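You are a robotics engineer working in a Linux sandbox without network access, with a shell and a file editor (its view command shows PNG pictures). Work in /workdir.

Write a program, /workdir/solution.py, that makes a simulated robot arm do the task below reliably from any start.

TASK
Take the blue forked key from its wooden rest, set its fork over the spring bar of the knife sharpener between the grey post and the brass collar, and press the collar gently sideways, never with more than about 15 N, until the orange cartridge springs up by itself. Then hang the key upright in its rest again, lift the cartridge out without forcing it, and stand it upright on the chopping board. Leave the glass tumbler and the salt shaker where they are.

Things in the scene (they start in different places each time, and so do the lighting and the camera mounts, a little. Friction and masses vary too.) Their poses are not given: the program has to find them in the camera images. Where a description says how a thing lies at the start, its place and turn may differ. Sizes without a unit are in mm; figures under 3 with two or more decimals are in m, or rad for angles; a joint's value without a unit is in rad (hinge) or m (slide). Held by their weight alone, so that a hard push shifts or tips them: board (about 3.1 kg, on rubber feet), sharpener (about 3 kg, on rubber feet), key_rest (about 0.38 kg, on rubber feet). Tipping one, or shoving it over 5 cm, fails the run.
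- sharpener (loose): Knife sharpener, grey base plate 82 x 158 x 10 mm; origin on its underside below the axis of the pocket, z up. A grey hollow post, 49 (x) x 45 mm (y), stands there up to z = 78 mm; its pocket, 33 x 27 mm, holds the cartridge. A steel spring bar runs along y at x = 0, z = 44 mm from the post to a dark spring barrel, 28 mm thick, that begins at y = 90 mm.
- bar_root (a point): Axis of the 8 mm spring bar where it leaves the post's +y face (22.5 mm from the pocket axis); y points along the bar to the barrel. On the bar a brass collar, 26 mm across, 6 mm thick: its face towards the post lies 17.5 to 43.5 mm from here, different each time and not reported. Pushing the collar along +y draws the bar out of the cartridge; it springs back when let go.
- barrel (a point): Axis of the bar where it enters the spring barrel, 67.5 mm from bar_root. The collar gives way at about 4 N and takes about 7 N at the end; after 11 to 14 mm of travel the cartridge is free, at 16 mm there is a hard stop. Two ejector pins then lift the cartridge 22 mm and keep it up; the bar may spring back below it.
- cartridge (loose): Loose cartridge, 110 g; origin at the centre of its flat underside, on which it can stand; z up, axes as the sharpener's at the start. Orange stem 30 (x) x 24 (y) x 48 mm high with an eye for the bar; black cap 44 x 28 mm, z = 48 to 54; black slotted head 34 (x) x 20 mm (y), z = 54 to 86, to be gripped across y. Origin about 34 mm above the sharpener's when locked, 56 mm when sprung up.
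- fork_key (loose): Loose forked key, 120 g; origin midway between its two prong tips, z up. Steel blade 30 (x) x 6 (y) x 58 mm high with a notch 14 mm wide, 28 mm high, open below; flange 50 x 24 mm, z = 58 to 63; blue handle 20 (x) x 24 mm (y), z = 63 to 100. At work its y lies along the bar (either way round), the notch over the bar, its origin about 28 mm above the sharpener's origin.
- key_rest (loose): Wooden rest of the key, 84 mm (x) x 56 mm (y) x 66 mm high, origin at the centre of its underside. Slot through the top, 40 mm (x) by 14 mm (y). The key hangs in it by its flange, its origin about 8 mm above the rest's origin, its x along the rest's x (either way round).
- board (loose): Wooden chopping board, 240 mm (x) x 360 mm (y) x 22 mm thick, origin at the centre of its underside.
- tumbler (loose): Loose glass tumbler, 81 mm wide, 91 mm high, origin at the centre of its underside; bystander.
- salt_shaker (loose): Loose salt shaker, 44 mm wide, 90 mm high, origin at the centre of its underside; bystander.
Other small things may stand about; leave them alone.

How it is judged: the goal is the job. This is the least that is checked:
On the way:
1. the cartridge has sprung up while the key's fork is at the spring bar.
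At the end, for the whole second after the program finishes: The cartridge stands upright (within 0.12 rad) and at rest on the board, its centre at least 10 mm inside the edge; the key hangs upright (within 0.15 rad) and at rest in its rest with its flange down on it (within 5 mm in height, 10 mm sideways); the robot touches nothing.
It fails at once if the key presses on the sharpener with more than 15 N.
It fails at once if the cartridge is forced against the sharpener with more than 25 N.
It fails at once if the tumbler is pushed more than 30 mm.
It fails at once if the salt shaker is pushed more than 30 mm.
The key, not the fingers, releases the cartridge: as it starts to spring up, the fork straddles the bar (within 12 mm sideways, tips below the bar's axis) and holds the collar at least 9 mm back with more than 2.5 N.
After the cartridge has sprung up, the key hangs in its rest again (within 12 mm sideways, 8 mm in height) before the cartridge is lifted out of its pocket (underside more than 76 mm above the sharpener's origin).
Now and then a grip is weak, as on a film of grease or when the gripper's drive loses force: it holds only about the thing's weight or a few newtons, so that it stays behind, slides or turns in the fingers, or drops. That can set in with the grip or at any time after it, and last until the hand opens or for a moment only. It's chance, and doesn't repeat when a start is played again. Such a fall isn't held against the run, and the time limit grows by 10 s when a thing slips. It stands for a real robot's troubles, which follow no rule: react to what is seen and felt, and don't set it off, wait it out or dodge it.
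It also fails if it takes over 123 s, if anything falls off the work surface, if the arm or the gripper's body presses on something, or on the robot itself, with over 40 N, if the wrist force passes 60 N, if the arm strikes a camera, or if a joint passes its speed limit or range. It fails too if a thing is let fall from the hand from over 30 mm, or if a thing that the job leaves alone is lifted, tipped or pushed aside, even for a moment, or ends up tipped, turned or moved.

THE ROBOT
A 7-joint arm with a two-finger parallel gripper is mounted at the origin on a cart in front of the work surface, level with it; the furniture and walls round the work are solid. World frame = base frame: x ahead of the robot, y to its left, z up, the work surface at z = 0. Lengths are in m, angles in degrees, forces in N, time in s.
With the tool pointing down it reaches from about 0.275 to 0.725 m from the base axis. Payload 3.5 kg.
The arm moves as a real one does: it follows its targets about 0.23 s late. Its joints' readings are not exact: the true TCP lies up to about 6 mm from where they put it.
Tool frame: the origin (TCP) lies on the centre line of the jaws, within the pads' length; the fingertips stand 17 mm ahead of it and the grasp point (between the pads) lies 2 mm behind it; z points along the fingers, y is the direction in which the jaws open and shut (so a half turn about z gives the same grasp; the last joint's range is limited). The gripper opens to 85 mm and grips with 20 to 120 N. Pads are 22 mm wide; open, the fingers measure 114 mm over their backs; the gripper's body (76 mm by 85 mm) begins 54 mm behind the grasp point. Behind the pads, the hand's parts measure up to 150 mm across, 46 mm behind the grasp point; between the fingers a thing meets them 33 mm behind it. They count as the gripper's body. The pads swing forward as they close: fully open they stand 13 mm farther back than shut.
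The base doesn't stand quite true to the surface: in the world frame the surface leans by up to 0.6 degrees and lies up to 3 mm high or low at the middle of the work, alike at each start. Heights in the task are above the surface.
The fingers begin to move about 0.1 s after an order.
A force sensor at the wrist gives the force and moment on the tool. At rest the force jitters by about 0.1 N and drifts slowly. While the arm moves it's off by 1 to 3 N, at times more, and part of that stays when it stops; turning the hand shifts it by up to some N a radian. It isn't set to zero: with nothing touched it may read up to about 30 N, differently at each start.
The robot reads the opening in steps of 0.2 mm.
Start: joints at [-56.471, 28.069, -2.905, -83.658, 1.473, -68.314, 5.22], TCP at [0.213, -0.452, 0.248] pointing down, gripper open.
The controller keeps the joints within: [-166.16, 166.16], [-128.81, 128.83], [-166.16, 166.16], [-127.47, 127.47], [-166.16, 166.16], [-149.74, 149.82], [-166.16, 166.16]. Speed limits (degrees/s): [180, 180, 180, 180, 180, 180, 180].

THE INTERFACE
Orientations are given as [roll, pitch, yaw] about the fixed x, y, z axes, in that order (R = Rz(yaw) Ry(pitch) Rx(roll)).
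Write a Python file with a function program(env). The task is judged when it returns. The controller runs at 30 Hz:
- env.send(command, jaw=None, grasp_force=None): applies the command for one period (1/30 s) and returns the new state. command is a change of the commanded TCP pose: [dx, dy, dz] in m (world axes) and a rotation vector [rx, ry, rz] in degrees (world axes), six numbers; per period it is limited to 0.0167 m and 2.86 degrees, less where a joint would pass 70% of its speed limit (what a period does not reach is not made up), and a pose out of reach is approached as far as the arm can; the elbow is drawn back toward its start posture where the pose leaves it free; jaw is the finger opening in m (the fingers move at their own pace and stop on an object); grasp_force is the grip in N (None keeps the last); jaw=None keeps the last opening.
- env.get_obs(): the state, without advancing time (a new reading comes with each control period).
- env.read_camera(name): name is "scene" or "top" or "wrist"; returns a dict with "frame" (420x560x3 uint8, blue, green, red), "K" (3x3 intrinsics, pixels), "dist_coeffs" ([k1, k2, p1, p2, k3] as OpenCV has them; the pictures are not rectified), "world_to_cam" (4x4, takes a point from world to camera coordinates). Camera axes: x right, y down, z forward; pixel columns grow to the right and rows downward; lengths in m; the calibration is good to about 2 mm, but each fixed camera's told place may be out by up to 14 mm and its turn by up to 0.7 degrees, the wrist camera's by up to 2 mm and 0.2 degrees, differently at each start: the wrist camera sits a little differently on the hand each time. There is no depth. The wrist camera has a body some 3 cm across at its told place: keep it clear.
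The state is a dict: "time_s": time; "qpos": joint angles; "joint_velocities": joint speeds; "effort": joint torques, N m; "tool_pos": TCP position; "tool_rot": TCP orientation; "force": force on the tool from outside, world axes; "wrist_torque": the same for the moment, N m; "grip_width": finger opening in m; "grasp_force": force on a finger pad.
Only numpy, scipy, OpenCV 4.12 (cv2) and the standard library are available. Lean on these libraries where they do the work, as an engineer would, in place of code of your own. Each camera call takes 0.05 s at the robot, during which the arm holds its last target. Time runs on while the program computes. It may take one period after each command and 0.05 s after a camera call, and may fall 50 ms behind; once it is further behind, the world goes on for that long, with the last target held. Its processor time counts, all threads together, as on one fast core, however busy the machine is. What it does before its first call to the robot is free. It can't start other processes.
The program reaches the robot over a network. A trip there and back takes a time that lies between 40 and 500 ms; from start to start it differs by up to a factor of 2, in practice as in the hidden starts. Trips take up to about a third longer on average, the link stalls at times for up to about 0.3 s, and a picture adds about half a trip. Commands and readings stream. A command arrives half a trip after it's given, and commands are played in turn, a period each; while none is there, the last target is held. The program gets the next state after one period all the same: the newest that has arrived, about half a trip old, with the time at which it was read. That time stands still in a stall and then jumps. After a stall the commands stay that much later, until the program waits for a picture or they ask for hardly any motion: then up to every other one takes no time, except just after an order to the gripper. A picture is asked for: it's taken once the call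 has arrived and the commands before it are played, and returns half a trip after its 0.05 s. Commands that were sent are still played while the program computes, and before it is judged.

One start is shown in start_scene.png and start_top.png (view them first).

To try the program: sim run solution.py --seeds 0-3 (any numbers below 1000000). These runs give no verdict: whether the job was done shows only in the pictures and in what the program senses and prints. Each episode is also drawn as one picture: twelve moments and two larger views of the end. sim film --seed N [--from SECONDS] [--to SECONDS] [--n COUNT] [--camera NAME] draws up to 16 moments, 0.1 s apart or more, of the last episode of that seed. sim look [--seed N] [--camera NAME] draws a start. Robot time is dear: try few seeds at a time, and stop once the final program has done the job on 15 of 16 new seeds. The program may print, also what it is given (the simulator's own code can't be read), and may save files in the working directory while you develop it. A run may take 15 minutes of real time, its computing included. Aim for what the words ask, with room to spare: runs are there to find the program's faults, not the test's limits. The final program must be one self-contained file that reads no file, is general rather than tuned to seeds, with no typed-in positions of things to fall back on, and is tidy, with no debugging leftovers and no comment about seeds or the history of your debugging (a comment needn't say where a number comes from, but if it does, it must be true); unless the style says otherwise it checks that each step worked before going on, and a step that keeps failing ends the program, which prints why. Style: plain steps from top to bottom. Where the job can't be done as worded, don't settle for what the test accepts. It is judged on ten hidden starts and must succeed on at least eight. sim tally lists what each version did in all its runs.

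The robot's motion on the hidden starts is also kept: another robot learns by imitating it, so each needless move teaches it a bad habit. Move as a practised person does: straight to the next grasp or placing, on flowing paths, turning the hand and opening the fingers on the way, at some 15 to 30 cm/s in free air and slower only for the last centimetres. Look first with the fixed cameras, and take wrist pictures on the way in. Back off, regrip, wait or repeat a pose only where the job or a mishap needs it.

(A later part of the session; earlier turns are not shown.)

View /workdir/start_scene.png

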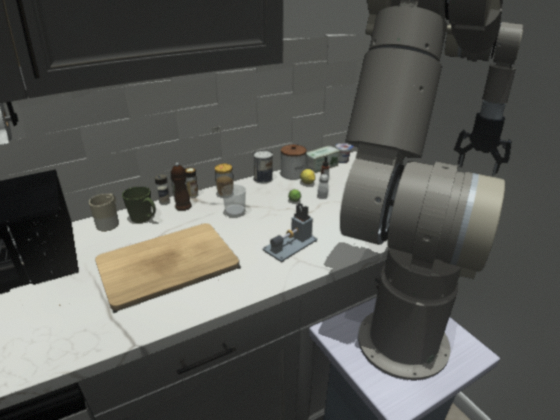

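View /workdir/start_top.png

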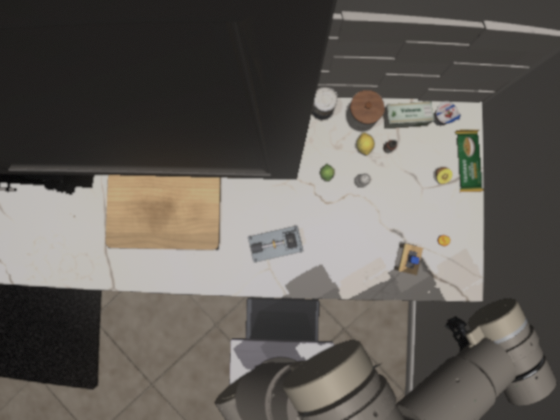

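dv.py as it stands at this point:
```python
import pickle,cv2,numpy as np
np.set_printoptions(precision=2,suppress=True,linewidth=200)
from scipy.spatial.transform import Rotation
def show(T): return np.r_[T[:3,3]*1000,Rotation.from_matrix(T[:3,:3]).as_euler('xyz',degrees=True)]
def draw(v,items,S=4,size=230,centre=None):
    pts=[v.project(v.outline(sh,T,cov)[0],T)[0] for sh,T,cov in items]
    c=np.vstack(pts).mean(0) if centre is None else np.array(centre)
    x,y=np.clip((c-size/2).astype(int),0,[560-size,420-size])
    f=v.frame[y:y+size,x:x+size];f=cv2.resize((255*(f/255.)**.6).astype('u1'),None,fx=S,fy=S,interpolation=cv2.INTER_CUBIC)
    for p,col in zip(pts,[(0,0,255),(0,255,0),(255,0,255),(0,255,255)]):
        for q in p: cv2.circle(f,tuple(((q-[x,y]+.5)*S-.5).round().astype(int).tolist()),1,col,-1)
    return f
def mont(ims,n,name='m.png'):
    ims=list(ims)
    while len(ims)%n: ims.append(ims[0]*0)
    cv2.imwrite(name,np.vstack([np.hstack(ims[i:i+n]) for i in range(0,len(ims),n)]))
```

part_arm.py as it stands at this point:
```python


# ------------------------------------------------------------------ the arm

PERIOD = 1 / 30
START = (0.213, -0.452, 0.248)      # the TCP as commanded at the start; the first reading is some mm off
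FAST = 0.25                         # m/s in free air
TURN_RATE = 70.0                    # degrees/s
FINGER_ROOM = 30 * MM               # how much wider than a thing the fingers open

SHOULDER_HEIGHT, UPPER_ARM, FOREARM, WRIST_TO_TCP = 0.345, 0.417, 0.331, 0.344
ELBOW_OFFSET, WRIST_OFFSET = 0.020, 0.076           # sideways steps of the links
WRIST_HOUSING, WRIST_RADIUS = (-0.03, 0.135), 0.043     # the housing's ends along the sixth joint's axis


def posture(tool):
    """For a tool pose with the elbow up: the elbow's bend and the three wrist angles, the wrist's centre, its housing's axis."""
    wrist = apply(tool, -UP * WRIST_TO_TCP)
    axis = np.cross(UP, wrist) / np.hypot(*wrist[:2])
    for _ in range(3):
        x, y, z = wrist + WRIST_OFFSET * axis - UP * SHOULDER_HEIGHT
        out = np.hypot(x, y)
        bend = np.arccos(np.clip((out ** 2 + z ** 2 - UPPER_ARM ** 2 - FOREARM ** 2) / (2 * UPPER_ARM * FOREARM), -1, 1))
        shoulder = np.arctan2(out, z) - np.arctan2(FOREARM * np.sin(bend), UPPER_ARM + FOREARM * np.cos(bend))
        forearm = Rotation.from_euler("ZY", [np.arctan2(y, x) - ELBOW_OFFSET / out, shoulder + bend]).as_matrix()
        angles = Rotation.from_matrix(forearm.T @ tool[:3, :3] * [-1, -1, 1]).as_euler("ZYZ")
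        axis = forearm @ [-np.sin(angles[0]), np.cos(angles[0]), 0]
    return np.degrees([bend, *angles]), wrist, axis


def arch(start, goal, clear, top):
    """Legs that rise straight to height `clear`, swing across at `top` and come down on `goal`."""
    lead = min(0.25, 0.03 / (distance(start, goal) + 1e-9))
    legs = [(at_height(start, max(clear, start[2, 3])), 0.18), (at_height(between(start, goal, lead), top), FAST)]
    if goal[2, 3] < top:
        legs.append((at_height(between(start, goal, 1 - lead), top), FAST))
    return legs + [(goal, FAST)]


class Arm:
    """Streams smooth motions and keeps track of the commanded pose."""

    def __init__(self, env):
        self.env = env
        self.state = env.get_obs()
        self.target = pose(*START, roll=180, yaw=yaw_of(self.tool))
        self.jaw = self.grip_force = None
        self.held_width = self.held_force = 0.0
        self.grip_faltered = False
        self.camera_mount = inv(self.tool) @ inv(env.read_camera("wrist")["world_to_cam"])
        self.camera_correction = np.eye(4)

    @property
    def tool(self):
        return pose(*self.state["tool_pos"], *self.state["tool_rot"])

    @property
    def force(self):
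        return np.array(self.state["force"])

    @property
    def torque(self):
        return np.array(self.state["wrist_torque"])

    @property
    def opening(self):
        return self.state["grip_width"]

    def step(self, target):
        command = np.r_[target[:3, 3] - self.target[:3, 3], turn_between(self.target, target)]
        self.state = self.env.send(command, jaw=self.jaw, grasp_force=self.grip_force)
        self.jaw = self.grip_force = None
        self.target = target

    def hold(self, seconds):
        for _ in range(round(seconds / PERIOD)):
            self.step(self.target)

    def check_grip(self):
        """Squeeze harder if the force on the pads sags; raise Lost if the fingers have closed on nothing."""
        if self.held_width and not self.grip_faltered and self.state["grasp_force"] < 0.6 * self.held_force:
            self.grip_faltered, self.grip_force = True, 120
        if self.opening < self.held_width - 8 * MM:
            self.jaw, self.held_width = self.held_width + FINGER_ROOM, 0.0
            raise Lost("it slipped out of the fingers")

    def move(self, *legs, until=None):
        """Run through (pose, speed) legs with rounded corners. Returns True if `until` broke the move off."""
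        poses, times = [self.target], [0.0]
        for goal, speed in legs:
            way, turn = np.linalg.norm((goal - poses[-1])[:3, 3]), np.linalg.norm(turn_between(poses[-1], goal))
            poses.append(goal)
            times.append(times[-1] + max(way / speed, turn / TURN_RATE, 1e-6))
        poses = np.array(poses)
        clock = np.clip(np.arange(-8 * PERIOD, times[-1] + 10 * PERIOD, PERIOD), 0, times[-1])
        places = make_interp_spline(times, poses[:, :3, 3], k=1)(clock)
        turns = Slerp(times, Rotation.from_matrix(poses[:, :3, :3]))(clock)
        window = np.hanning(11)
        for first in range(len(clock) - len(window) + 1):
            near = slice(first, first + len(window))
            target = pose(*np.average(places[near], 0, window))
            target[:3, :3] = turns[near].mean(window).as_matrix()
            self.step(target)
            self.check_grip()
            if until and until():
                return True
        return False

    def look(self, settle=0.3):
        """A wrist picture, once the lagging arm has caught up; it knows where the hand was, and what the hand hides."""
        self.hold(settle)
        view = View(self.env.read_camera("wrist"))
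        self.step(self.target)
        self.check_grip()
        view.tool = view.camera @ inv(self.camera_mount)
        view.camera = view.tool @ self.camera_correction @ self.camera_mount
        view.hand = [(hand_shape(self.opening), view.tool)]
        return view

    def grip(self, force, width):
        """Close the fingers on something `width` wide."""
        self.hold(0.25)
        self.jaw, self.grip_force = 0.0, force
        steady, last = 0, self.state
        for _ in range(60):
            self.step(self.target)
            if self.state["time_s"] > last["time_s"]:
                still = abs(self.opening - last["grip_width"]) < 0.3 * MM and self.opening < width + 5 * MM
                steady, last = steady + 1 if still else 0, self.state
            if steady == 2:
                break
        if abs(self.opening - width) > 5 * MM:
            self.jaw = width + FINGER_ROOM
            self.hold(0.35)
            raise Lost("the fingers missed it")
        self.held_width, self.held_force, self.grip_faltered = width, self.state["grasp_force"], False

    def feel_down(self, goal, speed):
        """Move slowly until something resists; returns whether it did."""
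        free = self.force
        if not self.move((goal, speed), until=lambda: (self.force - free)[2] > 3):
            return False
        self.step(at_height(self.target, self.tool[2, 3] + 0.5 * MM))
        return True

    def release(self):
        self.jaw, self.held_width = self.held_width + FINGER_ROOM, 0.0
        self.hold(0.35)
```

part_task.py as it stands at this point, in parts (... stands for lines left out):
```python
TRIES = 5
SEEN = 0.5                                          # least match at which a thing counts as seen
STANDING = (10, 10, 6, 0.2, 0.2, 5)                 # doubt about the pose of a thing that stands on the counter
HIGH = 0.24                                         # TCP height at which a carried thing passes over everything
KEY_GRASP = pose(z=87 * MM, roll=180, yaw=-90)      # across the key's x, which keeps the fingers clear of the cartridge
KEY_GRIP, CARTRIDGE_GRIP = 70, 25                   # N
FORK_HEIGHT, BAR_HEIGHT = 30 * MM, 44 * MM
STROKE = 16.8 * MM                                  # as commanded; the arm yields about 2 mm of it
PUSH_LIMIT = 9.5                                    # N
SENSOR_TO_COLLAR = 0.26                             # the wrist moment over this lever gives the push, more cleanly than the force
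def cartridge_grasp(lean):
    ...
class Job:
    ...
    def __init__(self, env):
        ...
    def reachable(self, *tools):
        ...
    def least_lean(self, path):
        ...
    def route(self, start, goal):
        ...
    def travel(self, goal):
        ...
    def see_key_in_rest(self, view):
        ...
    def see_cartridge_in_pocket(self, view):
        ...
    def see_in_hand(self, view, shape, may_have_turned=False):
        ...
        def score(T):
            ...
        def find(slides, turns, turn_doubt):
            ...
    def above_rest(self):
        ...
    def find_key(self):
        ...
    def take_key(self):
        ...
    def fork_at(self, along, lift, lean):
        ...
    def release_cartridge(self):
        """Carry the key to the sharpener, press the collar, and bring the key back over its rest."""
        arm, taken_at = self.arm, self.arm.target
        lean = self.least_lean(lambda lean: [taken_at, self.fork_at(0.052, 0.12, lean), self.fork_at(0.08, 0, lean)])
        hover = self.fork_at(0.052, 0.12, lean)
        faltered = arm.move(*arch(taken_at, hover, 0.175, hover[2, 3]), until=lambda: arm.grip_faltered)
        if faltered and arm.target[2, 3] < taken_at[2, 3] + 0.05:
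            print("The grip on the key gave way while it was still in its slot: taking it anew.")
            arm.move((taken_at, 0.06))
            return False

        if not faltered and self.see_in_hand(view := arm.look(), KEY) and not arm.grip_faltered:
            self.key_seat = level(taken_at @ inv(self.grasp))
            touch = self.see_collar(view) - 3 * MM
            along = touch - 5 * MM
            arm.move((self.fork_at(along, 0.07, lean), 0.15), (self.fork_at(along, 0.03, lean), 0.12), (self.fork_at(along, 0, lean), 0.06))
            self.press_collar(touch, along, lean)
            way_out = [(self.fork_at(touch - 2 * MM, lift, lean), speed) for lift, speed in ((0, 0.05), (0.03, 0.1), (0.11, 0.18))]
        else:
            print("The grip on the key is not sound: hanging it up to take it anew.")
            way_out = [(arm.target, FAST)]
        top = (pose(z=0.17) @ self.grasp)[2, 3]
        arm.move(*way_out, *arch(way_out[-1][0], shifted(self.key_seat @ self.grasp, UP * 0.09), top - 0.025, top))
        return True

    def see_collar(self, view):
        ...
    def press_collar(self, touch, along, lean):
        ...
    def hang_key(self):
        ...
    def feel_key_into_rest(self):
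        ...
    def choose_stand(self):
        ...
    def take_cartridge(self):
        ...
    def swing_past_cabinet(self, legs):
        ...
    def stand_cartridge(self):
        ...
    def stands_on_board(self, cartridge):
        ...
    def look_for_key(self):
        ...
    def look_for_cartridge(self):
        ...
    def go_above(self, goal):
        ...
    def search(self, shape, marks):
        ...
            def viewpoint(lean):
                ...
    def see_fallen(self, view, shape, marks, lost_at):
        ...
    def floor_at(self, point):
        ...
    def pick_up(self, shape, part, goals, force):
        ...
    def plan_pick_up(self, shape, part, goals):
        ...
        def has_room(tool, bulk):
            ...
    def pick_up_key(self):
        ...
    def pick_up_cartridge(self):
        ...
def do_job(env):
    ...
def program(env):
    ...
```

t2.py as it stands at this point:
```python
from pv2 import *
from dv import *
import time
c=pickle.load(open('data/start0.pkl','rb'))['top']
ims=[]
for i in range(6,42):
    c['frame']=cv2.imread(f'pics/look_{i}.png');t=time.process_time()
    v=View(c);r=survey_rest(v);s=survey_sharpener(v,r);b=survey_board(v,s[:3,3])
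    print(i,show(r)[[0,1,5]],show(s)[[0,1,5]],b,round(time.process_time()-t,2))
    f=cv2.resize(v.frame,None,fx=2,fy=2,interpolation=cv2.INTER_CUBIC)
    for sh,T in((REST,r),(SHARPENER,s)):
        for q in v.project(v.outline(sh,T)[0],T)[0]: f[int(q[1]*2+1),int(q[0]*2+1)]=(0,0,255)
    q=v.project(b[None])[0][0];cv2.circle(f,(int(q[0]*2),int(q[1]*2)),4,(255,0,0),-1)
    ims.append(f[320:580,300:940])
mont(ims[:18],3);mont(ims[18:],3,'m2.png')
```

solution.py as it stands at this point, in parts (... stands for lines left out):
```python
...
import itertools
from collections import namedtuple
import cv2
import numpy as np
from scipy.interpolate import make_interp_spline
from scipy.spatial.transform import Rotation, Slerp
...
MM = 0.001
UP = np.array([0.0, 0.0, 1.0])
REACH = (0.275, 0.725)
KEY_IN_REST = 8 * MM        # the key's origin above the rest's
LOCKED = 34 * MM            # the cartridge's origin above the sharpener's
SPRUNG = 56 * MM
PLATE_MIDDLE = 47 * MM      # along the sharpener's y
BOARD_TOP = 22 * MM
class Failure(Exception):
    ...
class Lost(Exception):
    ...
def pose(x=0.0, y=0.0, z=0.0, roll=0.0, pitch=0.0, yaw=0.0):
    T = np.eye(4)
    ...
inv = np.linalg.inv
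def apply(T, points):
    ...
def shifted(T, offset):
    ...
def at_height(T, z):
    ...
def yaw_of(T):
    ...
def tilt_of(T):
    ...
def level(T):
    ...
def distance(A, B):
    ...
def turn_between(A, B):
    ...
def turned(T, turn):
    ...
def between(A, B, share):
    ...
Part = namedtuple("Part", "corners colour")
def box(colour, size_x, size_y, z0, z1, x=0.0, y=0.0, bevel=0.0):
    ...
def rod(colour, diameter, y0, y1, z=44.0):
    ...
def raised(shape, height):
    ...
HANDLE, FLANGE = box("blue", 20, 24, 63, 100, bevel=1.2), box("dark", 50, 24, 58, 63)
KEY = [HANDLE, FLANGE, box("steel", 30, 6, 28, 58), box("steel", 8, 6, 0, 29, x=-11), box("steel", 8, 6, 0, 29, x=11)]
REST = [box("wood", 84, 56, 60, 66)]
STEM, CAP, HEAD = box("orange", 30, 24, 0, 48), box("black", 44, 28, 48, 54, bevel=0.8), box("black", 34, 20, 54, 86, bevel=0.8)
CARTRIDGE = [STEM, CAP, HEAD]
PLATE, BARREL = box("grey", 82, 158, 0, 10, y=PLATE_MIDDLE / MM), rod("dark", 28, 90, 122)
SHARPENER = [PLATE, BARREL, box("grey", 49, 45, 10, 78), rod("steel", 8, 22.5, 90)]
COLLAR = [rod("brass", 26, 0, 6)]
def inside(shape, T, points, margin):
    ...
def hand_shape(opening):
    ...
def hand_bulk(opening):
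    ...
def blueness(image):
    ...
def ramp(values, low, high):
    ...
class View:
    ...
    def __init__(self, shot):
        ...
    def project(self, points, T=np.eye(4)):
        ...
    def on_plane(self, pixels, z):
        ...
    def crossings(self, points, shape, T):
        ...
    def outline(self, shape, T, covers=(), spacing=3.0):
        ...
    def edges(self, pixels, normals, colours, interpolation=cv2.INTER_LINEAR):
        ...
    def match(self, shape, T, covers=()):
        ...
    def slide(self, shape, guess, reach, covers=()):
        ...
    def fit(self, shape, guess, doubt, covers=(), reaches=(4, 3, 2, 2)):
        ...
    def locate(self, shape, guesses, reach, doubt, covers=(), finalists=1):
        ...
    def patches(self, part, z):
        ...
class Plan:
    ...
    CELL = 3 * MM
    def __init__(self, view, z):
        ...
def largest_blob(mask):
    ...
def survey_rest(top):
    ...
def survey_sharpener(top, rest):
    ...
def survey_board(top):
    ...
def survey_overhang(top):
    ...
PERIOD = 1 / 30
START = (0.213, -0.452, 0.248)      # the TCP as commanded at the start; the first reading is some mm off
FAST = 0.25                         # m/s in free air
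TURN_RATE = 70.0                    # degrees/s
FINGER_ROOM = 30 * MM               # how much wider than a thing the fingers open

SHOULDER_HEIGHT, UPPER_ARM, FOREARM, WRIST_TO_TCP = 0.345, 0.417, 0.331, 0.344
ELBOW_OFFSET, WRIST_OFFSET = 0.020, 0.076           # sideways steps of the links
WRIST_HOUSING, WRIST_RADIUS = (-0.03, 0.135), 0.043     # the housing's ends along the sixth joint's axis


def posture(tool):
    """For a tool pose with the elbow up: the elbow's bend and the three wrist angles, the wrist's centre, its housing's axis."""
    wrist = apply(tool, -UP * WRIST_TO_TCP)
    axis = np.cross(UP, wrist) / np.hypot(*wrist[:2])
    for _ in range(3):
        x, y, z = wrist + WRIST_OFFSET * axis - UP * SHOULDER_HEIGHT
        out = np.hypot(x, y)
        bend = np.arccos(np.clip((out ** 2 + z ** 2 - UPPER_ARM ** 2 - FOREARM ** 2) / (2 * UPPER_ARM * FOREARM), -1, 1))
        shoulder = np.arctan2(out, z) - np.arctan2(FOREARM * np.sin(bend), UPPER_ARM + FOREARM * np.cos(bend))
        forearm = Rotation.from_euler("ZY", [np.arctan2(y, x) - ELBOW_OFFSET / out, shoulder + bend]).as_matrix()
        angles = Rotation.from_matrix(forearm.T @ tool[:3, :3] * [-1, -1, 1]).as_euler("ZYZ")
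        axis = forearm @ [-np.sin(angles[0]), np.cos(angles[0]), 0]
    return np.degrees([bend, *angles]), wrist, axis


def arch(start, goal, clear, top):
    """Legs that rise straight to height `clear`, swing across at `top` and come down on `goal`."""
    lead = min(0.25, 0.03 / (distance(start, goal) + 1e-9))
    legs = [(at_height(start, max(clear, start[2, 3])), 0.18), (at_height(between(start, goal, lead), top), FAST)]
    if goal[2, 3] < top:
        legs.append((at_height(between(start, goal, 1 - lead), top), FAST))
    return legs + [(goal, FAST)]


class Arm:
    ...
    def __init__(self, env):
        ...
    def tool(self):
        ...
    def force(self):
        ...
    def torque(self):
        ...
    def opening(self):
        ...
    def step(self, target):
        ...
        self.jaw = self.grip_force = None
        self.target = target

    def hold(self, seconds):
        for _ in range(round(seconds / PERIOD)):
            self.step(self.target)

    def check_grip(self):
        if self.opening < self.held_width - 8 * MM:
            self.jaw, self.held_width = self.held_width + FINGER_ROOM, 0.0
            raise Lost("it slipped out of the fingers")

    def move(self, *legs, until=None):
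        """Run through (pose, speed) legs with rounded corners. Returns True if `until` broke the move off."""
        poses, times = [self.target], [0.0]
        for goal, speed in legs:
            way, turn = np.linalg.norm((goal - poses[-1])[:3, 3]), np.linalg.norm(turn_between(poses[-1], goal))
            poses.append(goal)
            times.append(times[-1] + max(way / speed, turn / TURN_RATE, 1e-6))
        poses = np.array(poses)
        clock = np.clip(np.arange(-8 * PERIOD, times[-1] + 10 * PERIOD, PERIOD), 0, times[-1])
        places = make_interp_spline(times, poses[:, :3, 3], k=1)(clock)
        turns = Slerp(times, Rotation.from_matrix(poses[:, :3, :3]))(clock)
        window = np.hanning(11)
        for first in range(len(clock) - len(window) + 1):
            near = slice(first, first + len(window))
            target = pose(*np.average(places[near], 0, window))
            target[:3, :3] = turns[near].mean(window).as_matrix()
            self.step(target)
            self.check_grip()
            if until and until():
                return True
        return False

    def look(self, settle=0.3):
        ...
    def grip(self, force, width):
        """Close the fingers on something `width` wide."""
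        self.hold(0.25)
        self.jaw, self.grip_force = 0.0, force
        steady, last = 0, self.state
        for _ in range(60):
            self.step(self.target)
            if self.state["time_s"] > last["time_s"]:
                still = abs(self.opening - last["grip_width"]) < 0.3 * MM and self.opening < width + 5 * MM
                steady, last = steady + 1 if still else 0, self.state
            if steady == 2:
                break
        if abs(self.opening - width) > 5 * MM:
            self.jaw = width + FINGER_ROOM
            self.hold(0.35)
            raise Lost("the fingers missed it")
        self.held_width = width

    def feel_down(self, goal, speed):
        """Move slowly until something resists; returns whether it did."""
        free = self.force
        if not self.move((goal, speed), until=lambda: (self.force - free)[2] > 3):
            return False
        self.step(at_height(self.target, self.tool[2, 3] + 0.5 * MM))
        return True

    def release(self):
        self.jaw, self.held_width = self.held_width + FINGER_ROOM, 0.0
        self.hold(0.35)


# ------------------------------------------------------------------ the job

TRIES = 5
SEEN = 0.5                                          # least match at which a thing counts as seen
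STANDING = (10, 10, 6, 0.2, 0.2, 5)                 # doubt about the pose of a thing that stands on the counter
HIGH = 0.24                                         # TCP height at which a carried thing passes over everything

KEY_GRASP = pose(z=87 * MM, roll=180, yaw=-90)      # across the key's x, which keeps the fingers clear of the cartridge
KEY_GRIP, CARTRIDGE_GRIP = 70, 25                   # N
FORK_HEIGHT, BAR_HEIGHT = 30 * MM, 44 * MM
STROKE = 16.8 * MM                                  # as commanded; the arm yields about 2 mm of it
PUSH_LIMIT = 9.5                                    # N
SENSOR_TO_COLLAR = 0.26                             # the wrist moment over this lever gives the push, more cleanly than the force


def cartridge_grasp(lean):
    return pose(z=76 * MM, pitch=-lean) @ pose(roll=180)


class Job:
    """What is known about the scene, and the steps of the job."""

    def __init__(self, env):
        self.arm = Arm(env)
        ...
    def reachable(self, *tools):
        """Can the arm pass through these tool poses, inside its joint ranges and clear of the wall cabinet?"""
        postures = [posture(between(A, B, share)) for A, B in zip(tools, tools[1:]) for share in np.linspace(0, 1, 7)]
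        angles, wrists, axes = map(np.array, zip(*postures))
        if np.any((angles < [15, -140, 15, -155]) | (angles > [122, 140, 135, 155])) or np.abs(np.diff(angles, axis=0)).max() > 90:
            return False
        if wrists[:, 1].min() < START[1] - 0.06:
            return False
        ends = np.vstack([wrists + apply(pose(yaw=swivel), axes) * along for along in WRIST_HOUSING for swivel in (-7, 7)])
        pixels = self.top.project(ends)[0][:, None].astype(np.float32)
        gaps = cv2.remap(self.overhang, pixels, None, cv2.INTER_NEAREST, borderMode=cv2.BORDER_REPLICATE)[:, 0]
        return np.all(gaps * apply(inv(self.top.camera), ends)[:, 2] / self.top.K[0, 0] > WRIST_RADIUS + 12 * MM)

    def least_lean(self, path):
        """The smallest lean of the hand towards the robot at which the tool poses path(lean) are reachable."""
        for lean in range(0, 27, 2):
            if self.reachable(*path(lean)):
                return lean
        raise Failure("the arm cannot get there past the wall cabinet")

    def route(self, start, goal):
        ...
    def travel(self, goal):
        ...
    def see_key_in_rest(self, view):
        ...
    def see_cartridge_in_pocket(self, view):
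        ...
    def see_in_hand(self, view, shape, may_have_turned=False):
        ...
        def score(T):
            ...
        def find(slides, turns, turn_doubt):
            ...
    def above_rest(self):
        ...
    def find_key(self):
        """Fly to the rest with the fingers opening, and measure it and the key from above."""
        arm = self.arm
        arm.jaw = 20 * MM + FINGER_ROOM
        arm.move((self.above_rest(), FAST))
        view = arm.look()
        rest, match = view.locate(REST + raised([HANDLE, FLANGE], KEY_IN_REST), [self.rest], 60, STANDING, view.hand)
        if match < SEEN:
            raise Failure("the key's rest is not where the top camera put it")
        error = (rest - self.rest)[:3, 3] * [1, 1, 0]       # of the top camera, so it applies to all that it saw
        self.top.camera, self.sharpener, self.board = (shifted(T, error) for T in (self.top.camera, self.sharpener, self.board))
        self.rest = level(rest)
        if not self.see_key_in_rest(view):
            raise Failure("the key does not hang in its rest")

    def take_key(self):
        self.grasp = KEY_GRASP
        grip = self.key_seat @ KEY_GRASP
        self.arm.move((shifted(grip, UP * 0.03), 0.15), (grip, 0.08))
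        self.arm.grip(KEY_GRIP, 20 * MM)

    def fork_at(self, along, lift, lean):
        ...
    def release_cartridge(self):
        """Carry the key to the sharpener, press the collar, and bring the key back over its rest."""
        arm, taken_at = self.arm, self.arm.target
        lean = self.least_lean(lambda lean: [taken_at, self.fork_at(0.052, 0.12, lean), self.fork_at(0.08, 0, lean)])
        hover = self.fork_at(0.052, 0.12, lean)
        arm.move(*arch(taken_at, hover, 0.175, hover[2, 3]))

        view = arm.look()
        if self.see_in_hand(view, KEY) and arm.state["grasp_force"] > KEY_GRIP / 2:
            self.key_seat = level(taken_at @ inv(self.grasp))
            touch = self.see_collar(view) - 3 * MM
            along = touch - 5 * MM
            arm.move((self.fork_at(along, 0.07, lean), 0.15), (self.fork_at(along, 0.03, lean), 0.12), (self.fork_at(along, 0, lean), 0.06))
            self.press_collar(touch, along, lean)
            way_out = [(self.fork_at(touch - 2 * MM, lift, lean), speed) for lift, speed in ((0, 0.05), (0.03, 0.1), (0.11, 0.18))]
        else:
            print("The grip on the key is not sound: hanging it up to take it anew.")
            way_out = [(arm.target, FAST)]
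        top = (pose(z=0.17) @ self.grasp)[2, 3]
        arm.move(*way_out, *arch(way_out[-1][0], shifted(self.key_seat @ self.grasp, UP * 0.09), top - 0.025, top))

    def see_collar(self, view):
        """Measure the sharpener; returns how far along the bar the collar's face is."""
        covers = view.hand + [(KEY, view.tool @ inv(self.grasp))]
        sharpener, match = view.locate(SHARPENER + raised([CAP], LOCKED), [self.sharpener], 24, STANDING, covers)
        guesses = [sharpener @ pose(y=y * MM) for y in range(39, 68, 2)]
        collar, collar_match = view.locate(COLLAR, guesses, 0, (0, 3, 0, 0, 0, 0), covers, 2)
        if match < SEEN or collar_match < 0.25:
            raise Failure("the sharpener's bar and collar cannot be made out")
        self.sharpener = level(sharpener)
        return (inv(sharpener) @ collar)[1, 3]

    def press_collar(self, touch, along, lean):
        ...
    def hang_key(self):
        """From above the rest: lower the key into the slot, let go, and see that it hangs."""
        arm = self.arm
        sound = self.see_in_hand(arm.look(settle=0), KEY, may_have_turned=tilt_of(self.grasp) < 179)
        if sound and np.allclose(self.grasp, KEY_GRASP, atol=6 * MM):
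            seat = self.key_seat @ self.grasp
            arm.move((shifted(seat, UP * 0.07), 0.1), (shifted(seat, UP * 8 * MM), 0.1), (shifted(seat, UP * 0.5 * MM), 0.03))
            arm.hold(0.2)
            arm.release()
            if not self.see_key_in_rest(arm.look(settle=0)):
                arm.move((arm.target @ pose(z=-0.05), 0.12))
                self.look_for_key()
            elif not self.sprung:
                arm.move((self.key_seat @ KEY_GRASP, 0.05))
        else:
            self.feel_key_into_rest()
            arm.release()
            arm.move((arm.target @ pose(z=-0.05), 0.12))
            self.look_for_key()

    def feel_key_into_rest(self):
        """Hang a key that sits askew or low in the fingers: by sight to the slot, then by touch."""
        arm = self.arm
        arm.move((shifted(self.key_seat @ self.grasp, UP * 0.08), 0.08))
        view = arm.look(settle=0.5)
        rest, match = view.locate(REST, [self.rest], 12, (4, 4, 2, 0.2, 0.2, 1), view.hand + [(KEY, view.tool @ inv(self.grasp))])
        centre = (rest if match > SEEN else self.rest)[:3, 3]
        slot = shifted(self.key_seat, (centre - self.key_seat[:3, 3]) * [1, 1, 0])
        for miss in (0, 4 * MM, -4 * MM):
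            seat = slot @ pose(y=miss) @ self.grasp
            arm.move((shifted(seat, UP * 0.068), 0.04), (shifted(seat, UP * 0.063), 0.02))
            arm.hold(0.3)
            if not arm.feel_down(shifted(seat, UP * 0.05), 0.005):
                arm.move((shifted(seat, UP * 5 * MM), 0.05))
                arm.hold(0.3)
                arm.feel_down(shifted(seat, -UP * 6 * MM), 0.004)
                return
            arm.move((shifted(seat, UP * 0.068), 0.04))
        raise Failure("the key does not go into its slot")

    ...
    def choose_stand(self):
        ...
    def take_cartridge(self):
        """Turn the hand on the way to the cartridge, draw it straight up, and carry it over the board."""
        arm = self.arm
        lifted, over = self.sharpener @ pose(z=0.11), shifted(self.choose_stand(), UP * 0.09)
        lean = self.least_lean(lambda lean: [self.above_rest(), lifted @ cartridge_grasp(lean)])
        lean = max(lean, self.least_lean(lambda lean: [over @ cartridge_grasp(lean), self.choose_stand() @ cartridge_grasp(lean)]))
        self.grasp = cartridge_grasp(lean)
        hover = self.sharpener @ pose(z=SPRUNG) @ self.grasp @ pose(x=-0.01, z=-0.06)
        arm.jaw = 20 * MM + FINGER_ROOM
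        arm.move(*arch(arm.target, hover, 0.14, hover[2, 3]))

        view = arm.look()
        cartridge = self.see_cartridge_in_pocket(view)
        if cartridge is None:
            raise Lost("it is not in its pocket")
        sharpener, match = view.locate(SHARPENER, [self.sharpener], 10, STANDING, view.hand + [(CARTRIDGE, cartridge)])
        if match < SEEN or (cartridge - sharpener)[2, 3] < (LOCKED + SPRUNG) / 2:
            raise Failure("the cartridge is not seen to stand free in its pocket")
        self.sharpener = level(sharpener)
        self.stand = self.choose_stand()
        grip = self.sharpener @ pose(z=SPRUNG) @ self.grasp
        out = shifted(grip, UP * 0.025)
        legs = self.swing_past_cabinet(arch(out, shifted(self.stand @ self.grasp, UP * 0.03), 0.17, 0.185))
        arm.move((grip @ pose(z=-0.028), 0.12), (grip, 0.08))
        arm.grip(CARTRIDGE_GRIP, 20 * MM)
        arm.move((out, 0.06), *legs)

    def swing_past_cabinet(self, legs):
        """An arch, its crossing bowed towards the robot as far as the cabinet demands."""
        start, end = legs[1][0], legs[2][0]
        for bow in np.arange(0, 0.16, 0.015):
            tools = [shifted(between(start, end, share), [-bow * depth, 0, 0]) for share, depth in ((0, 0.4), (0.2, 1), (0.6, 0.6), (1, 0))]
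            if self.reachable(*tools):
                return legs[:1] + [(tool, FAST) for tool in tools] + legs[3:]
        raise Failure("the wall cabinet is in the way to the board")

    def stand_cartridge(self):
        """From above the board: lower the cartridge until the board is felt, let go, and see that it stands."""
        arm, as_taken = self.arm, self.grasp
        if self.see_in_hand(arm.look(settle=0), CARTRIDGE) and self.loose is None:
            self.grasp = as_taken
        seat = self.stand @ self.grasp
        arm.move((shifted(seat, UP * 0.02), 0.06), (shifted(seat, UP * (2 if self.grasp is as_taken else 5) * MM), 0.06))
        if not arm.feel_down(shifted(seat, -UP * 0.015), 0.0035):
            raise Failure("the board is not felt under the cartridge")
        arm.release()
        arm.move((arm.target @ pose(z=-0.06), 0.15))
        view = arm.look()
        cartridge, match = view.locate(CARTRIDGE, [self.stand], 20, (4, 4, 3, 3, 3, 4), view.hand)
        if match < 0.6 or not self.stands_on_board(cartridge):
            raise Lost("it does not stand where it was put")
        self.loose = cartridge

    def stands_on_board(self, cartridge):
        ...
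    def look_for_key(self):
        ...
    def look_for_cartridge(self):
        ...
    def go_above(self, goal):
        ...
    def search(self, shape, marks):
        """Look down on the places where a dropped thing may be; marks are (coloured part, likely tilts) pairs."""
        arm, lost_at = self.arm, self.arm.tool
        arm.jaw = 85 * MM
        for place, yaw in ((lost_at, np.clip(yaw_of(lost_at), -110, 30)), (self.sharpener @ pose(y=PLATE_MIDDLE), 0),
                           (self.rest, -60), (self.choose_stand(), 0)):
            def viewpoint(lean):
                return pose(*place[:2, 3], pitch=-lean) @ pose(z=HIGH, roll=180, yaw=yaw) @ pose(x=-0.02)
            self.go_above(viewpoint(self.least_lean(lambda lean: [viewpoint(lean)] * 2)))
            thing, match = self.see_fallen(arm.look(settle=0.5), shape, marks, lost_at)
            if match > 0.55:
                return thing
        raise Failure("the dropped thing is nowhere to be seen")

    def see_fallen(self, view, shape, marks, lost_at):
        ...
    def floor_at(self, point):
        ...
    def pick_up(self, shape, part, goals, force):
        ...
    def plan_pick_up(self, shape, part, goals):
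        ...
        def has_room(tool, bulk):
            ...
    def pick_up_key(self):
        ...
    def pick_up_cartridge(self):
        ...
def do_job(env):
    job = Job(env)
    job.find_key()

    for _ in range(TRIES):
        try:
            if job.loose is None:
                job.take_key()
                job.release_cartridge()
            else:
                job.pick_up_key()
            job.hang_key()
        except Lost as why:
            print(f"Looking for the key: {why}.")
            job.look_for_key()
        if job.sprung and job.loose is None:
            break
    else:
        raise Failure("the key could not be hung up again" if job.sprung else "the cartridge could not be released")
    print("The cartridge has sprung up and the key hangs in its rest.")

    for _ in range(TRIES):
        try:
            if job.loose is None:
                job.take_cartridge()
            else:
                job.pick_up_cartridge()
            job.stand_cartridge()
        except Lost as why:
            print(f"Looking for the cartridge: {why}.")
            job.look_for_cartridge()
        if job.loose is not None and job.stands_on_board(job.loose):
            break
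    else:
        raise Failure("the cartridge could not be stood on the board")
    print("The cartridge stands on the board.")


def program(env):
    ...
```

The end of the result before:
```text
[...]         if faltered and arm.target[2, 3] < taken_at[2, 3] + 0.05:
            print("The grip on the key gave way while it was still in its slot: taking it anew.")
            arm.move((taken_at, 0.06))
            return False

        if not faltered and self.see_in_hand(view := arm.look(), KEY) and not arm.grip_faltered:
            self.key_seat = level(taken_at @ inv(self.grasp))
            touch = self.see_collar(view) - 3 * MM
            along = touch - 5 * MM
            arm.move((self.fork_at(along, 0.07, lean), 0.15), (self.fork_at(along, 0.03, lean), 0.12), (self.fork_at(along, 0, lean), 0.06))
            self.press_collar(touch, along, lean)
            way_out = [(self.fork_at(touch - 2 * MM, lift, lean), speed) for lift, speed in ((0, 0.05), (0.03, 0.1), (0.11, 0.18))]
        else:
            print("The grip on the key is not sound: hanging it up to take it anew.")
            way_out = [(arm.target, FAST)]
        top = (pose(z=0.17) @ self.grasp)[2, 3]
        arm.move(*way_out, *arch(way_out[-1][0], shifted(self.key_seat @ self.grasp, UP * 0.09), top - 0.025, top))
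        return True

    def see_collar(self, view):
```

```bash
cd /workdir; python3 - <<'E'
s=open('part_arm.py').read()
s=s.replace("        self.grip_faltered = False\n","").replace(", self.grip_faltered = width, self.state[\"grasp_force\"], False"," = width, self.state[\"grasp_force\"]")
a=s.index("    def check_grip");b=s.index("    def move")
s=s[:a]+'''    def grip_is_weak(self):
        return self.state["grasp_force"] < 0.6 * self.held_force

    def check_grip(self):
        if self.opening < self.held_width - 8 * MM:
            self.open_fingers()
            raise Lost("it slipped out of the fingers")

    def open_fingers(self):
        self.jaw, self.held_width = self.held_width + FINGER_ROOM, 0.0

'''+s[b:]
s=s.replace('''    def release(self):
        self.jaw, self.held_width = self.held_width + FINGER_ROOM, 0.0
''','''    def release(self):
        self.open_fingers()
''')
s=s.replace('''        if abs(self.opening - width) > 5 * MM:
            self.jaw = width + FINGER_ROOM
            self.hold(0.35)
            raise Lost("the fingers missed it")
        self.held_width, self.held_force = width, self.state["grasp_force"]
''','''        self.held_width, self.held_force = width, force
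        if abs(self.opening - width) > 5 * MM:
            self.release()
            raise Lost("the fingers missed it")
''')
s=s.replace('''    lead = min(0.25, 0.03 / (distance(start, goal) + 1e-9))
''','''    if distance(start, goal) < 0.025:
        return [(at_height(start, max(start[2, 3], goal[2, 3])), 0.18), (goal, 0.15)]
    lead = min(0.25, 0.03 / distance(start, goal))
''')
open('part_arm.py','w').write(s)
s=open('part_task.py').read()
s=s.replace("self.arm.move((shifted(grip, UP * 0.03), 0.15), (grip, 0.08))\n        self.arm.grip(KEY","self.arm.move((at_height(grip, min(grip[2, 3] + 0.03, self.arm.target[2, 3])), 0.15), (grip, 0.08))\n        self.arm.grip(KEY")
a=s.index("        faltered = arm.move");b=s.index("            self.key_seat = level(taken_at")
s=s[:a]+'''        weak = arm.move(*arch(taken_at, hover, 0.175, hover[2, 3]), until=arm.grip_is_weak)
        if weak and arm.target[2, 3] < taken_at[2, 3] + 0.05:
            print("The grip gave way while the key was still in its slot: taking it anew.")
            arm.open_fingers()
            arm.move((taken_at, 0.1))
            self.check_key_hangs(arm.look())
            return

        if not weak and self.see_in_hand(view := arm.look(), KEY) and not arm.grip_is_weak():
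'''+s[b:]
s=s.replace("        return True\n\n    def see_collar","\n    def see_collar")
a=s.index("            if not self.see_key_in_rest(arm.look(settle=0)):");b=s.index("        else:\n            self.feel_key")
s=s[:a]+"            self.check_key_hangs(arm.look(settle=0))\n"+s[b:]
s=s.replace('''    def feel_key_into_rest''','''    def check_key_hangs(self, view):
        if not self.see_key_in_rest(view):
            self.arm.move((self.arm.target @ pose(z=-0.05), 0.12))
            raise Lost("it does not hang in its rest")

    def feel_key_into_rest''')
s=s.replace("            job.hang_key()\n","            if job.arm.held_width:\n                job.hang_key()\n")
a=s.index("        lifted, over =");b=s.index("        self.grasp = cartridge_grasp(lean)")
s=s[:a]+'''        lean = self.least_lean(lambda lean: [self.above_rest()] + [tool for tool, _ in self.way_to_board(cartridge_grasp(lean), BOWS[-1])])
'''+s[b:]
s=s.replace('''        self.grasp = cartridge_grasp(lean)
''','''        self.grasp = cartridge_grasp(lean)
        bow = next(bow for bow in BOWS if self.reachable(*(tool for tool, _ in self.way_to_board(self.grasp, bow))))
''')
a=s.index("        out = shifted(grip, UP * 0.025)");b=s.index("    def stand_cartridge")
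s=s[:a]+'''        arm.move((grip @ pose(z=-0.028), 0.12), (grip, 0.08))
        arm.grip(CARTRIDGE_GRIP, 20 * MM)
        arm.move(*self.way_to_board(self.grasp, bow))

    def way_to_board(self, grasp, bow):
        """Legs that draw the cartridge up and carry it over the board, curving towards the robot by `bow` to miss the cabinet."""
        grip, over = self.sharpener @ pose(z=SPRUNG) @ grasp, shifted(self.choose_stand() @ grasp, UP * 0.03)
        lead = 0.03 / distance(grip, over)
        crossing = [(at_height(shifted(between(grip, over, share), [-bow * depth, 0, 0]), 0.185), FAST)
                    for share, depth in ((lead, 0.6), (0.3, 1), (0.6, 0.6), (1 - lead, 0))]
        return [(shifted(grip, UP * 0.025), 0.06), (at_height(grip, 0.172), 0.18), *crossing, (over, FAST)]

'''+s[b:]
s=s.replace("\n\n\ndef cartridge_grasp","\nBOWS = (0.0, 0.02, 0.04, 0.06, 0.08, 0.1)\n\n\ndef cartridge_grasp")
open('part_task.py','w').write(s)
E
cat part_vision.py part_arm.py part_task.py > solution.py
cat > t3.py <<'E'
from solution import *
from dv import *
import time
d=pickle.load(open('data/start0.pkl','rb'))
class E:
    def get_obs(s):return d['obs']
    def read_camera(s,n):return d[n]
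def plan(i,j):
    j.grasp=KEY_GRASP;t=time.process_time()
    try:
        a=j.least_lean(lambda lean:[j.rest@pose(z=.008)@KEY_GRASP,j.fork_at(0.052,0.12,lean),j.fork_at(0.08,0,lean)])
        b=j.least_lean(lambda lean:[j.above_rest()]+[t for t,_ in j.way_to_board(cartridge_grasp(lean),.1)])
        bow=next(bow for bow in BOWS if j.reachable(*(t for t,_ in j.way_to_board(cartridge_grasp(b),bow))))
        print(i,a,b,bow,round(time.process_time()-t,2),end=' | ')
    except Failure as e:print('\n',i,e,show(j.rest),show(j.sharpener))
for i in range(6,66):
    d['top']['frame']=cv2.imread(f'pics/look_{i}.png');plan(i,Job(E()))
print()
for r in range(1,17):
    log,pics=pickle.load(open(f'data/run{r}.pkl','rb'));d['top']=pics[1][1];j=Job(E());plan(r,j);print(j.cabinet[:2,3]*1000)
E
python3 t3.py
```

```text
6 2 0 0.0 0.15 | 7 12 8 0.1 0.59 | 8 2 0 0.0 0.11 | 9 2 0 0.04 0.23 | 10 8 4 0.06 0.28 | 11 8 2 0.0 0.37 | 12 16 14 0.08 0.64 | 13 0 0 0.0 0.1 | 14 0 0 0.0 0.08 | 15 0 0 0.0 0.07 | 16 0 0 0.0 0.08 | 17 12 0 0.1 0.28 | 18 8 0 0.06 0.23 | 
 19 the arm cannot get there past the wall cabinet [ 648.77 -255.79    0.      0.      0.     15.36] [ 610.64 -125.27    0.      0.      0.    -11.59]
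20 4 4 0.0 0.22 | 21 0 0 0.0 0.08 | 22 6 0 0.04 0.15 | 23 8 0 0.08 0.27 | 24 0 0 0.0 0.06 | 25 6 0 0.02 0.16 | 26 4 4 0.0 0.15 | 27 2 0 0.0 0.08 | 28 0 0 0.0 0.07 | 29 0 0 0.0 0.08 | 30 8 0 0.08 0.28 | 31 10 0 0.08 0.25 | 32 2 4 0.1 0.4 | 33 0 0 0.0 0.08 | 34 12 14 0.0 0.36 | 35 0 0 0.0 0.08 | 36 14 4 0.1 0.36 | 37 4 0 0.1 0.26 | 38 0 0 0.0 0.08 | 
 39 the arm cannot get there past the wall cabinet [ 556.36 -311.95    0.      0.      0.    -20.03] [529.99 -59.83   0.     0.     0.   -12.51]
40 0 2 0.0 0.11 | 41 6 12 0.0 0.38 | 42 0 0 0.0 0.1 | 43 2 0 0.0 0.08 | 44 0 0 0.0 0.07 | 45 4 0 0.0 0.13 | 46 0 0 0.0 0.1 | 47 6 10 0.0 0.34 | 48 0 0 0.0 0.12 | 49 0 2 0.0 0.22 | 50 0 0 0.0 0.07 | 51 0 0 0.02 0.14 | 52 0 0 0.1 0.3 | 53 22 8 0.1 0.47 | 54 0 0 0.0 0.11 | 55 0 0 0.0 0.08 | 56 12 6 0.1 0.49 | 57 4 0 0.02 0.17 | 58 0 0 0.0 0.1 | 59 0 0 0.0 0.14 | 60 0 0 0.0 0.1 | 61 8 10 0.0 0.4 | 62 4 10 0.0 0.3 | 63 8 0 0.04 0.26 | 64 0 0 0.0 0.09 | 65 0 0 0.0 0.1 | 
1 12 6 0.1 0.49 | [570.14  -8.01]
2 2 0 0.02 0.11 | [584.3  -34.66]
3 0 0 0.0 0.12 | [588.68 -16.35]
4 12 6 0.1 0.36 | [570.14  -8.01]
5 20 16 0.08 0.55 | [572.17 -21.73]
6 22 8 0.1 0.71 | [588.5   -4.74]
7 0 0 0.0 0.07 | [582.62 -43.98]
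8 2 4 0.0 0.17 | [582.96 -33.11]
9 0 0 0.08 0.18 | [565.68 -28.01]

 10 the arm cannot get there past the wall cabinet [ 558.28 -316.91    0.      0.      0.    -20.46] [534.34 -62.1    0.     0.     0.   -12.89]
[579.53 -16.43]
11 0 0 0.0 0.09 | [579.65 -25.84]
12 0 0 0.0 0.11 | [570.63 -28.1 ]
13 8 8 0.0 0.38 | [581.03 -26.8 ]
14 0 0 0.0 0.11 | [594.33 -18.01]
15 22 8 0.1 0.56 | [588.5   -4.74]
16 0 0 0.0 0.25 | [579.65 -25.84]
```

```bash
cd /workdir; python3 - <<'E'
s=open('part_arm.py').read()
a=s.index('def posture');b=s.index('class Arm')
s=s[:a]+'''def postures(places, turns):
    """For tool poses with the elbow up: the elbow's bend and the three wrist angles, the wrist's centre, its housing's axis."""
    wrists = places - turns.apply(UP * WRIST_TO_TCP)
    axes = np.cross(UP, wrists) / np.hypot(*wrists.T[:2])[:, None]
    for _ in range(3):
        x, y, z = (wrists + WRIST_OFFSET * axes - UP * SHOULDER_HEIGHT).T
        out = np.hypot(x, y)
        bend = np.arccos(np.clip((out ** 2 + z ** 2 - UPPER_ARM ** 2 - FOREARM ** 2) / (2 * UPPER_ARM * FOREARM), -1, 1))
        shoulder = np.arctan2(out, z) - np.arctan2(FOREARM * np.sin(bend), UPPER_ARM + FOREARM * np.cos(bend))
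        forearms = Rotation.from_euler("ZY", np.c_[np.arctan2(y, x) - ELBOW_OFFSET / out, shoulder + bend])
        angles = (forearms.inv() * turns * Rotation.from_rotvec(UP * np.pi)).as_euler("ZYZ")
        axes = forearms.apply(np.c_[-np.sin(angles[:, 0]), np.cos(angles[:, 0]), np.zeros(len(angles))])
    return np.degrees(np.c_[bend, angles]), wrists, axes


def interpolate(times, poses, clock):
    """Places and rotations at the clock's times, on straight lines between the poses."""
    poses = np.array(poses)
    return make_interp_spline(times, poses[:, :3, 3], k=1)(clock), Slerp(times, Rotation.from_matrix(poses[:, :3, :3]))(clock)


def arch(start, goal, clear, top, bow):
    """Legs that rise straight to height `clear`, cross at `top`, curving towards the robot by `bow`, and end on `goal`."""
    if distance(start, goal) < 0.025:
        return [(at_height(start, max(start[2, 3], goal[2, 3])), 0.18), (goal, 0.15)]
    lead = min(0.25, 0.03 / distance(start, goal))
    crossing = [(at_height(shifted(between(start, goal, share), [-bow * depth, 0, 0]), top), FAST)
                for share, depth in ((lead, 0.5), (0.3, 1), (0.65, 0.8), (1 - lead, 0.2))]
    return [(at_height(start, max(clear, start[2, 3])), 0.18), *crossing, (goal, FAST)]


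def waypoints(legs):
    return [tool for tool, _ in legs]


'''+s[b:]
a=s.index("        poses = np.array(poses)\n        clock");b=s.index("        window = ")
s=s[:a]+'''        clock = np.clip(np.arange(-8 * PERIOD, times[-1] + 10 * PERIOD, PERIOD), 0, times[-1])
        places, turns = interpolate(times, poses, clock)
'''+s[b:]
open('part_arm.py','w').write(s)
s=open('part_task.py').read()
a=s.index("        postures = [");b=s.index("        if np.any((angles")
s=s[:a]+"        angles, wrists, axes = postures(*interpolate(np.arange(len(tools)), tools, np.linspace(0, len(tools) - 1, 6 * len(tools))))\n"+s[b:]
a=s.index("    def least_lean");b=s.index("    def route")
s=s[:a]+'''    def least_detour(self, path, leans=LEANS):
        """The least lean of the hand and bow of the way, both towards the robot, that make the poses path(lean, bow) reachable."""
        for lean, bow in sorted(itertools.product(leans, BOWS), key=lambda detour: detour[0] + 100 * detour[1]):
            if self.reachable(*path(lean, bow)):
                return lean, bow
        raise Failure("the arm cannot get there past the wall cabinet")

'''+s[b:]
s=s.replace("BOWS = (0.0, 0.02, 0.04, 0.06, 0.08, 0.1)\n","").replace("passes over everything\n","passes over everything\nLEANS, BOWS = range(0, 27, 2), (0, 0.025, 0.05, 0.075, 0.1)\n")
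a=s.index("        lean = self.least_lean(lambda lean: [taken_at");b=s.index("        if weak and arm")
s=s[:a]+'''
        def way_there(lean, bow):
            hover = self.fork_at(0.052, 0.12, lean)
            return arch(taken_at, hover, 0.175, hover[2, 3], bow)

        lean, bow = self.least_detour(lambda lean, bow: waypoints(way_there(lean, bow)) + [self.fork_at(0.08, 0, lean)])
        weak = arm.move(*way_there(lean, bow), until=arm.grip_is_weak)
'''+s[b:]
s=s.replace("top - 0.025, top))","top - 0.025, top, bow))")
a=s.index("        lean = self.least_lean(lambda lean: [self.above");b=s.index("        view = arm.look()\n        cartridge = self.see_c")
s=s[:a]+'''
        def way_there(lean, bow):
            hover = self.sharpener @ pose(z=SPRUNG) @ cartridge_grasp(lean) @ pose(x=-0.01, z=-0.06)
            return arch(arm.target, hover, 0.14, hover[2, 3], bow)

        def way_to_board(lean, bow):
            out = self.sharpener @ pose(z=SPRUNG + 0.025) @ cartridge_grasp(lean)
            return [(out, 0.06)] + arch(out, shifted(self.choose_stand() @ cartridge_grasp(lean), UP * 0.03), 0.172, 0.185, bow)

        lean, bow = self.least_detour(lambda *detour: waypoints(way_to_board(*detour)))
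        lean, bow_there = self.least_detour(lambda *detour: waypoints(way_there(*detour)), range(lean, LEANS.stop, 2))
        self.grasp = cartridge_grasp(lean)
        arm.jaw = 20 * MM + FINGER_ROOM
        arm.move(*way_there(lean, bow_there))

'''+s[b:]
a=s.index("        arm.move(*self.way_to_board(self.grasp, bow))");b=s.index("    def stand_cartridge")
s=s[:a]+"        arm.move(*way_to_board(lean, bow))\n\n"+s[b:]
s=s.replace('''            def viewpoint(lean):
                return pose(*place[:2, 3], pitch=-lean) @ pose(z=HIGH, roll=180, yaw=yaw) @ pose(x=-0.02)
            self.go_above(viewpoint(self.least_lean(lambda lean: [viewpoint(lean)] * 2)))
''','''            def viewpoint(lean, bow):
                return pose(place[0, 3] - bow, place[1, 3], pitch=-lean) @ pose(z=HIGH, roll=180, yaw=yaw) @ pose(x=-0.02)

            self.go_above(viewpoint(*self.least_detour(lambda *detour: [viewpoint(*detour)] * 2)))
''')
open('part_task.py','w').write(s)
t=open('t3.py').read()
a=t.index('        a=j.least');b=t.index('    except')
t=t[:a]+'''        g=j.rest@pose(z=.008)@KEY_GRASP
        def w1(lean,bow):
            h=j.fork_at(0.052,0.12,lean);return waypoints(arch(g,h,.175,h[2,3],bow))+[j.fork_at(.08,0,lean)]
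        def w2(lean,bow):
            hover = j.sharpener @ pose(z=SPRUNG) @ cartridge_grasp(lean) @ pose(x=-0.01, z=-0.06)
            return waypoints(arch(g, hover, 0.14, hover[2, 3], bow))
        def w3(lean,bow):
            out = j.sharpener @ pose(z=SPRUNG + 0.025) @ cartridge_grasp(lean)
            return waypoints([(out, 0.06)] + arch(out, shifted(j.choose_stand() @ cartridge_grasp(lean), UP * 0.03), 0.172, 0.185, bow))
        a=j.least_detour(w1);b=j.least_detour(w3);c=j.least_detour(w2,range(b[0],27,2))
        if sum(a+b+c):print(i,a,b,c,round(time.process_time()-t,2),end=' | ')
'''+t[b:]
open('t3.py','w').write(t)
E
sed -i 's/least_lean/least_detour/' trace.py; cat part_vision.py part_arm.py part_task.py > solution.py; python3 t3.py
```

```text
6 (2, 0) (0, 0) (0, 0) 0.01 | 7 (12, 0) (10, 0.075) (10, 0) 0.19 | 8 (4, 0) (0, 0) (0, 0) 0.02 | 9 (4, 0) (4, 0) (4, 0) 0.03 | 10 (8, 0) (8, 0) (8, 0) 0.09 | 11 (2, 0.025) (0, 0) (0, 0.025) 0.05 | 12 (16, 0) (20, 0) (20, 0) 0.27 | 17 (12, 0) (0, 0.1) (0, 0) 0.15 | 18 (8, 0) (0, 0.075) (0, 0) 0.07 | 19 (14, 0.075) (18, 0) (18, 0.05) 0.3 | 20 (0, 0.025) (0, 0) (2, 0) 0.02 | 22 (6, 0) (0, 0.05) (0, 0) 0.04 | 23 (8, 0) (6, 0.025) (6, 0) 0.07 | 25 (6, 0) (2, 0) (2, 0) 0.03 | 26 (4, 0) (4, 0) (4, 0) 0.03 | 27 (4, 0) (0, 0) (0, 0) 0.02 | 30 (8, 0) (0, 0.075) (0, 0) 0.09 | 31 (10, 0) (0, 0.075) (0, 0) 0.1 | 32 (4, 0) (6, 0) (6, 0) 0.04 | 34 (12, 0) (14, 0) (14, 0) 0.18 | 36 (14, 0) (12, 0.025) (12, 0) 0.16 | 37 (4, 0) (2, 0) (2, 0) 0.02 | 39 (6, 0.05) (6, 0) (8, 0.025) 0.08 | 40 (0, 0.025) (0, 0) (0, 0.025) 0.02 | 41 (0, 0.05) (2, 0) (2, 0.05) 0.04 | 43 (2, 0) (0, 0) (2, 0) 0.02 | 45 (0, 0.025) (0, 0) (2, 0) 0.02 | 47 (6, 0) (10, 0) (10, 0) 0.15 | 49 (0, 0) (2, 0) (2, 0) 0.02 | 51 (2, 0) (2, 0) (2, 0) 0.02 | 52 (0, 0) (0, 0.1) (0, 0) 0.05 | 53 (22, 0) (14, 0.075) (14, 0) 0.51 | 56 (12, 0) (8, 0.1) (8, 0) 0.27 | 57 (4, 0) (2, 0) (2, 0) 0.04 | 61 (8, 0) (10, 0) (10, 0) 0.1 | 62 (2, 0.025) (8, 0) (8, 0) 0.06 | 63 (8, 0)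 (6, 0) (6, 0) 0.1 | 64 (2, 0) (0, 0) (0, 0) 0.01 | 
1 (12, 0) (6, 0.1) (6, 0) 0.27 | [570.14  -8.01]
2 (2, 0) (2, 0) (2, 0) 0.03 | [584.3  -34.66]
3 (0, 0.025) (0, 0) (0, 0) 0.02 | [588.68 -16.35]
4 (12, 0) (6, 0.1) (6, 0) 0.15 | [570.14  -8.01]

 5 the arm cannot get there past the wall cabinet [ 451.84 -405.96    0.      0.      0.     16.84] [ 606.35 -189.11    0.      0.      0.     -6.54]
[572.17 -21.73]
6 (22, 0) (12, 0.1) (12, 0) 0.28 | [588.5   -4.74]
[582.62 -43.98]
8 (2, 0) (4, 0) (4, 0) 0.02 | [582.96 -33.11]
9 (0, 0) (2, 0.075) (2, 0) 0.05 | [565.68 -28.01]
10 (8, 0.05) (6, 0) (6, 0.05) 0.1 | [579.53 -16.43]
[579.65 -25.84]
12 (0, 0) (0, 0) (2, 0) 0.01 | [570.63 -28.1 ]
13 (2, 0.05) (4, 0) (6, 0.025) 0.05 | [581.03 -26.8 ]
[594.33 -18.01]
15 (22, 0) (12, 0.1) (12, 0) 0.26 | [588.5   -4.74]
[579.65 -25.84]
```

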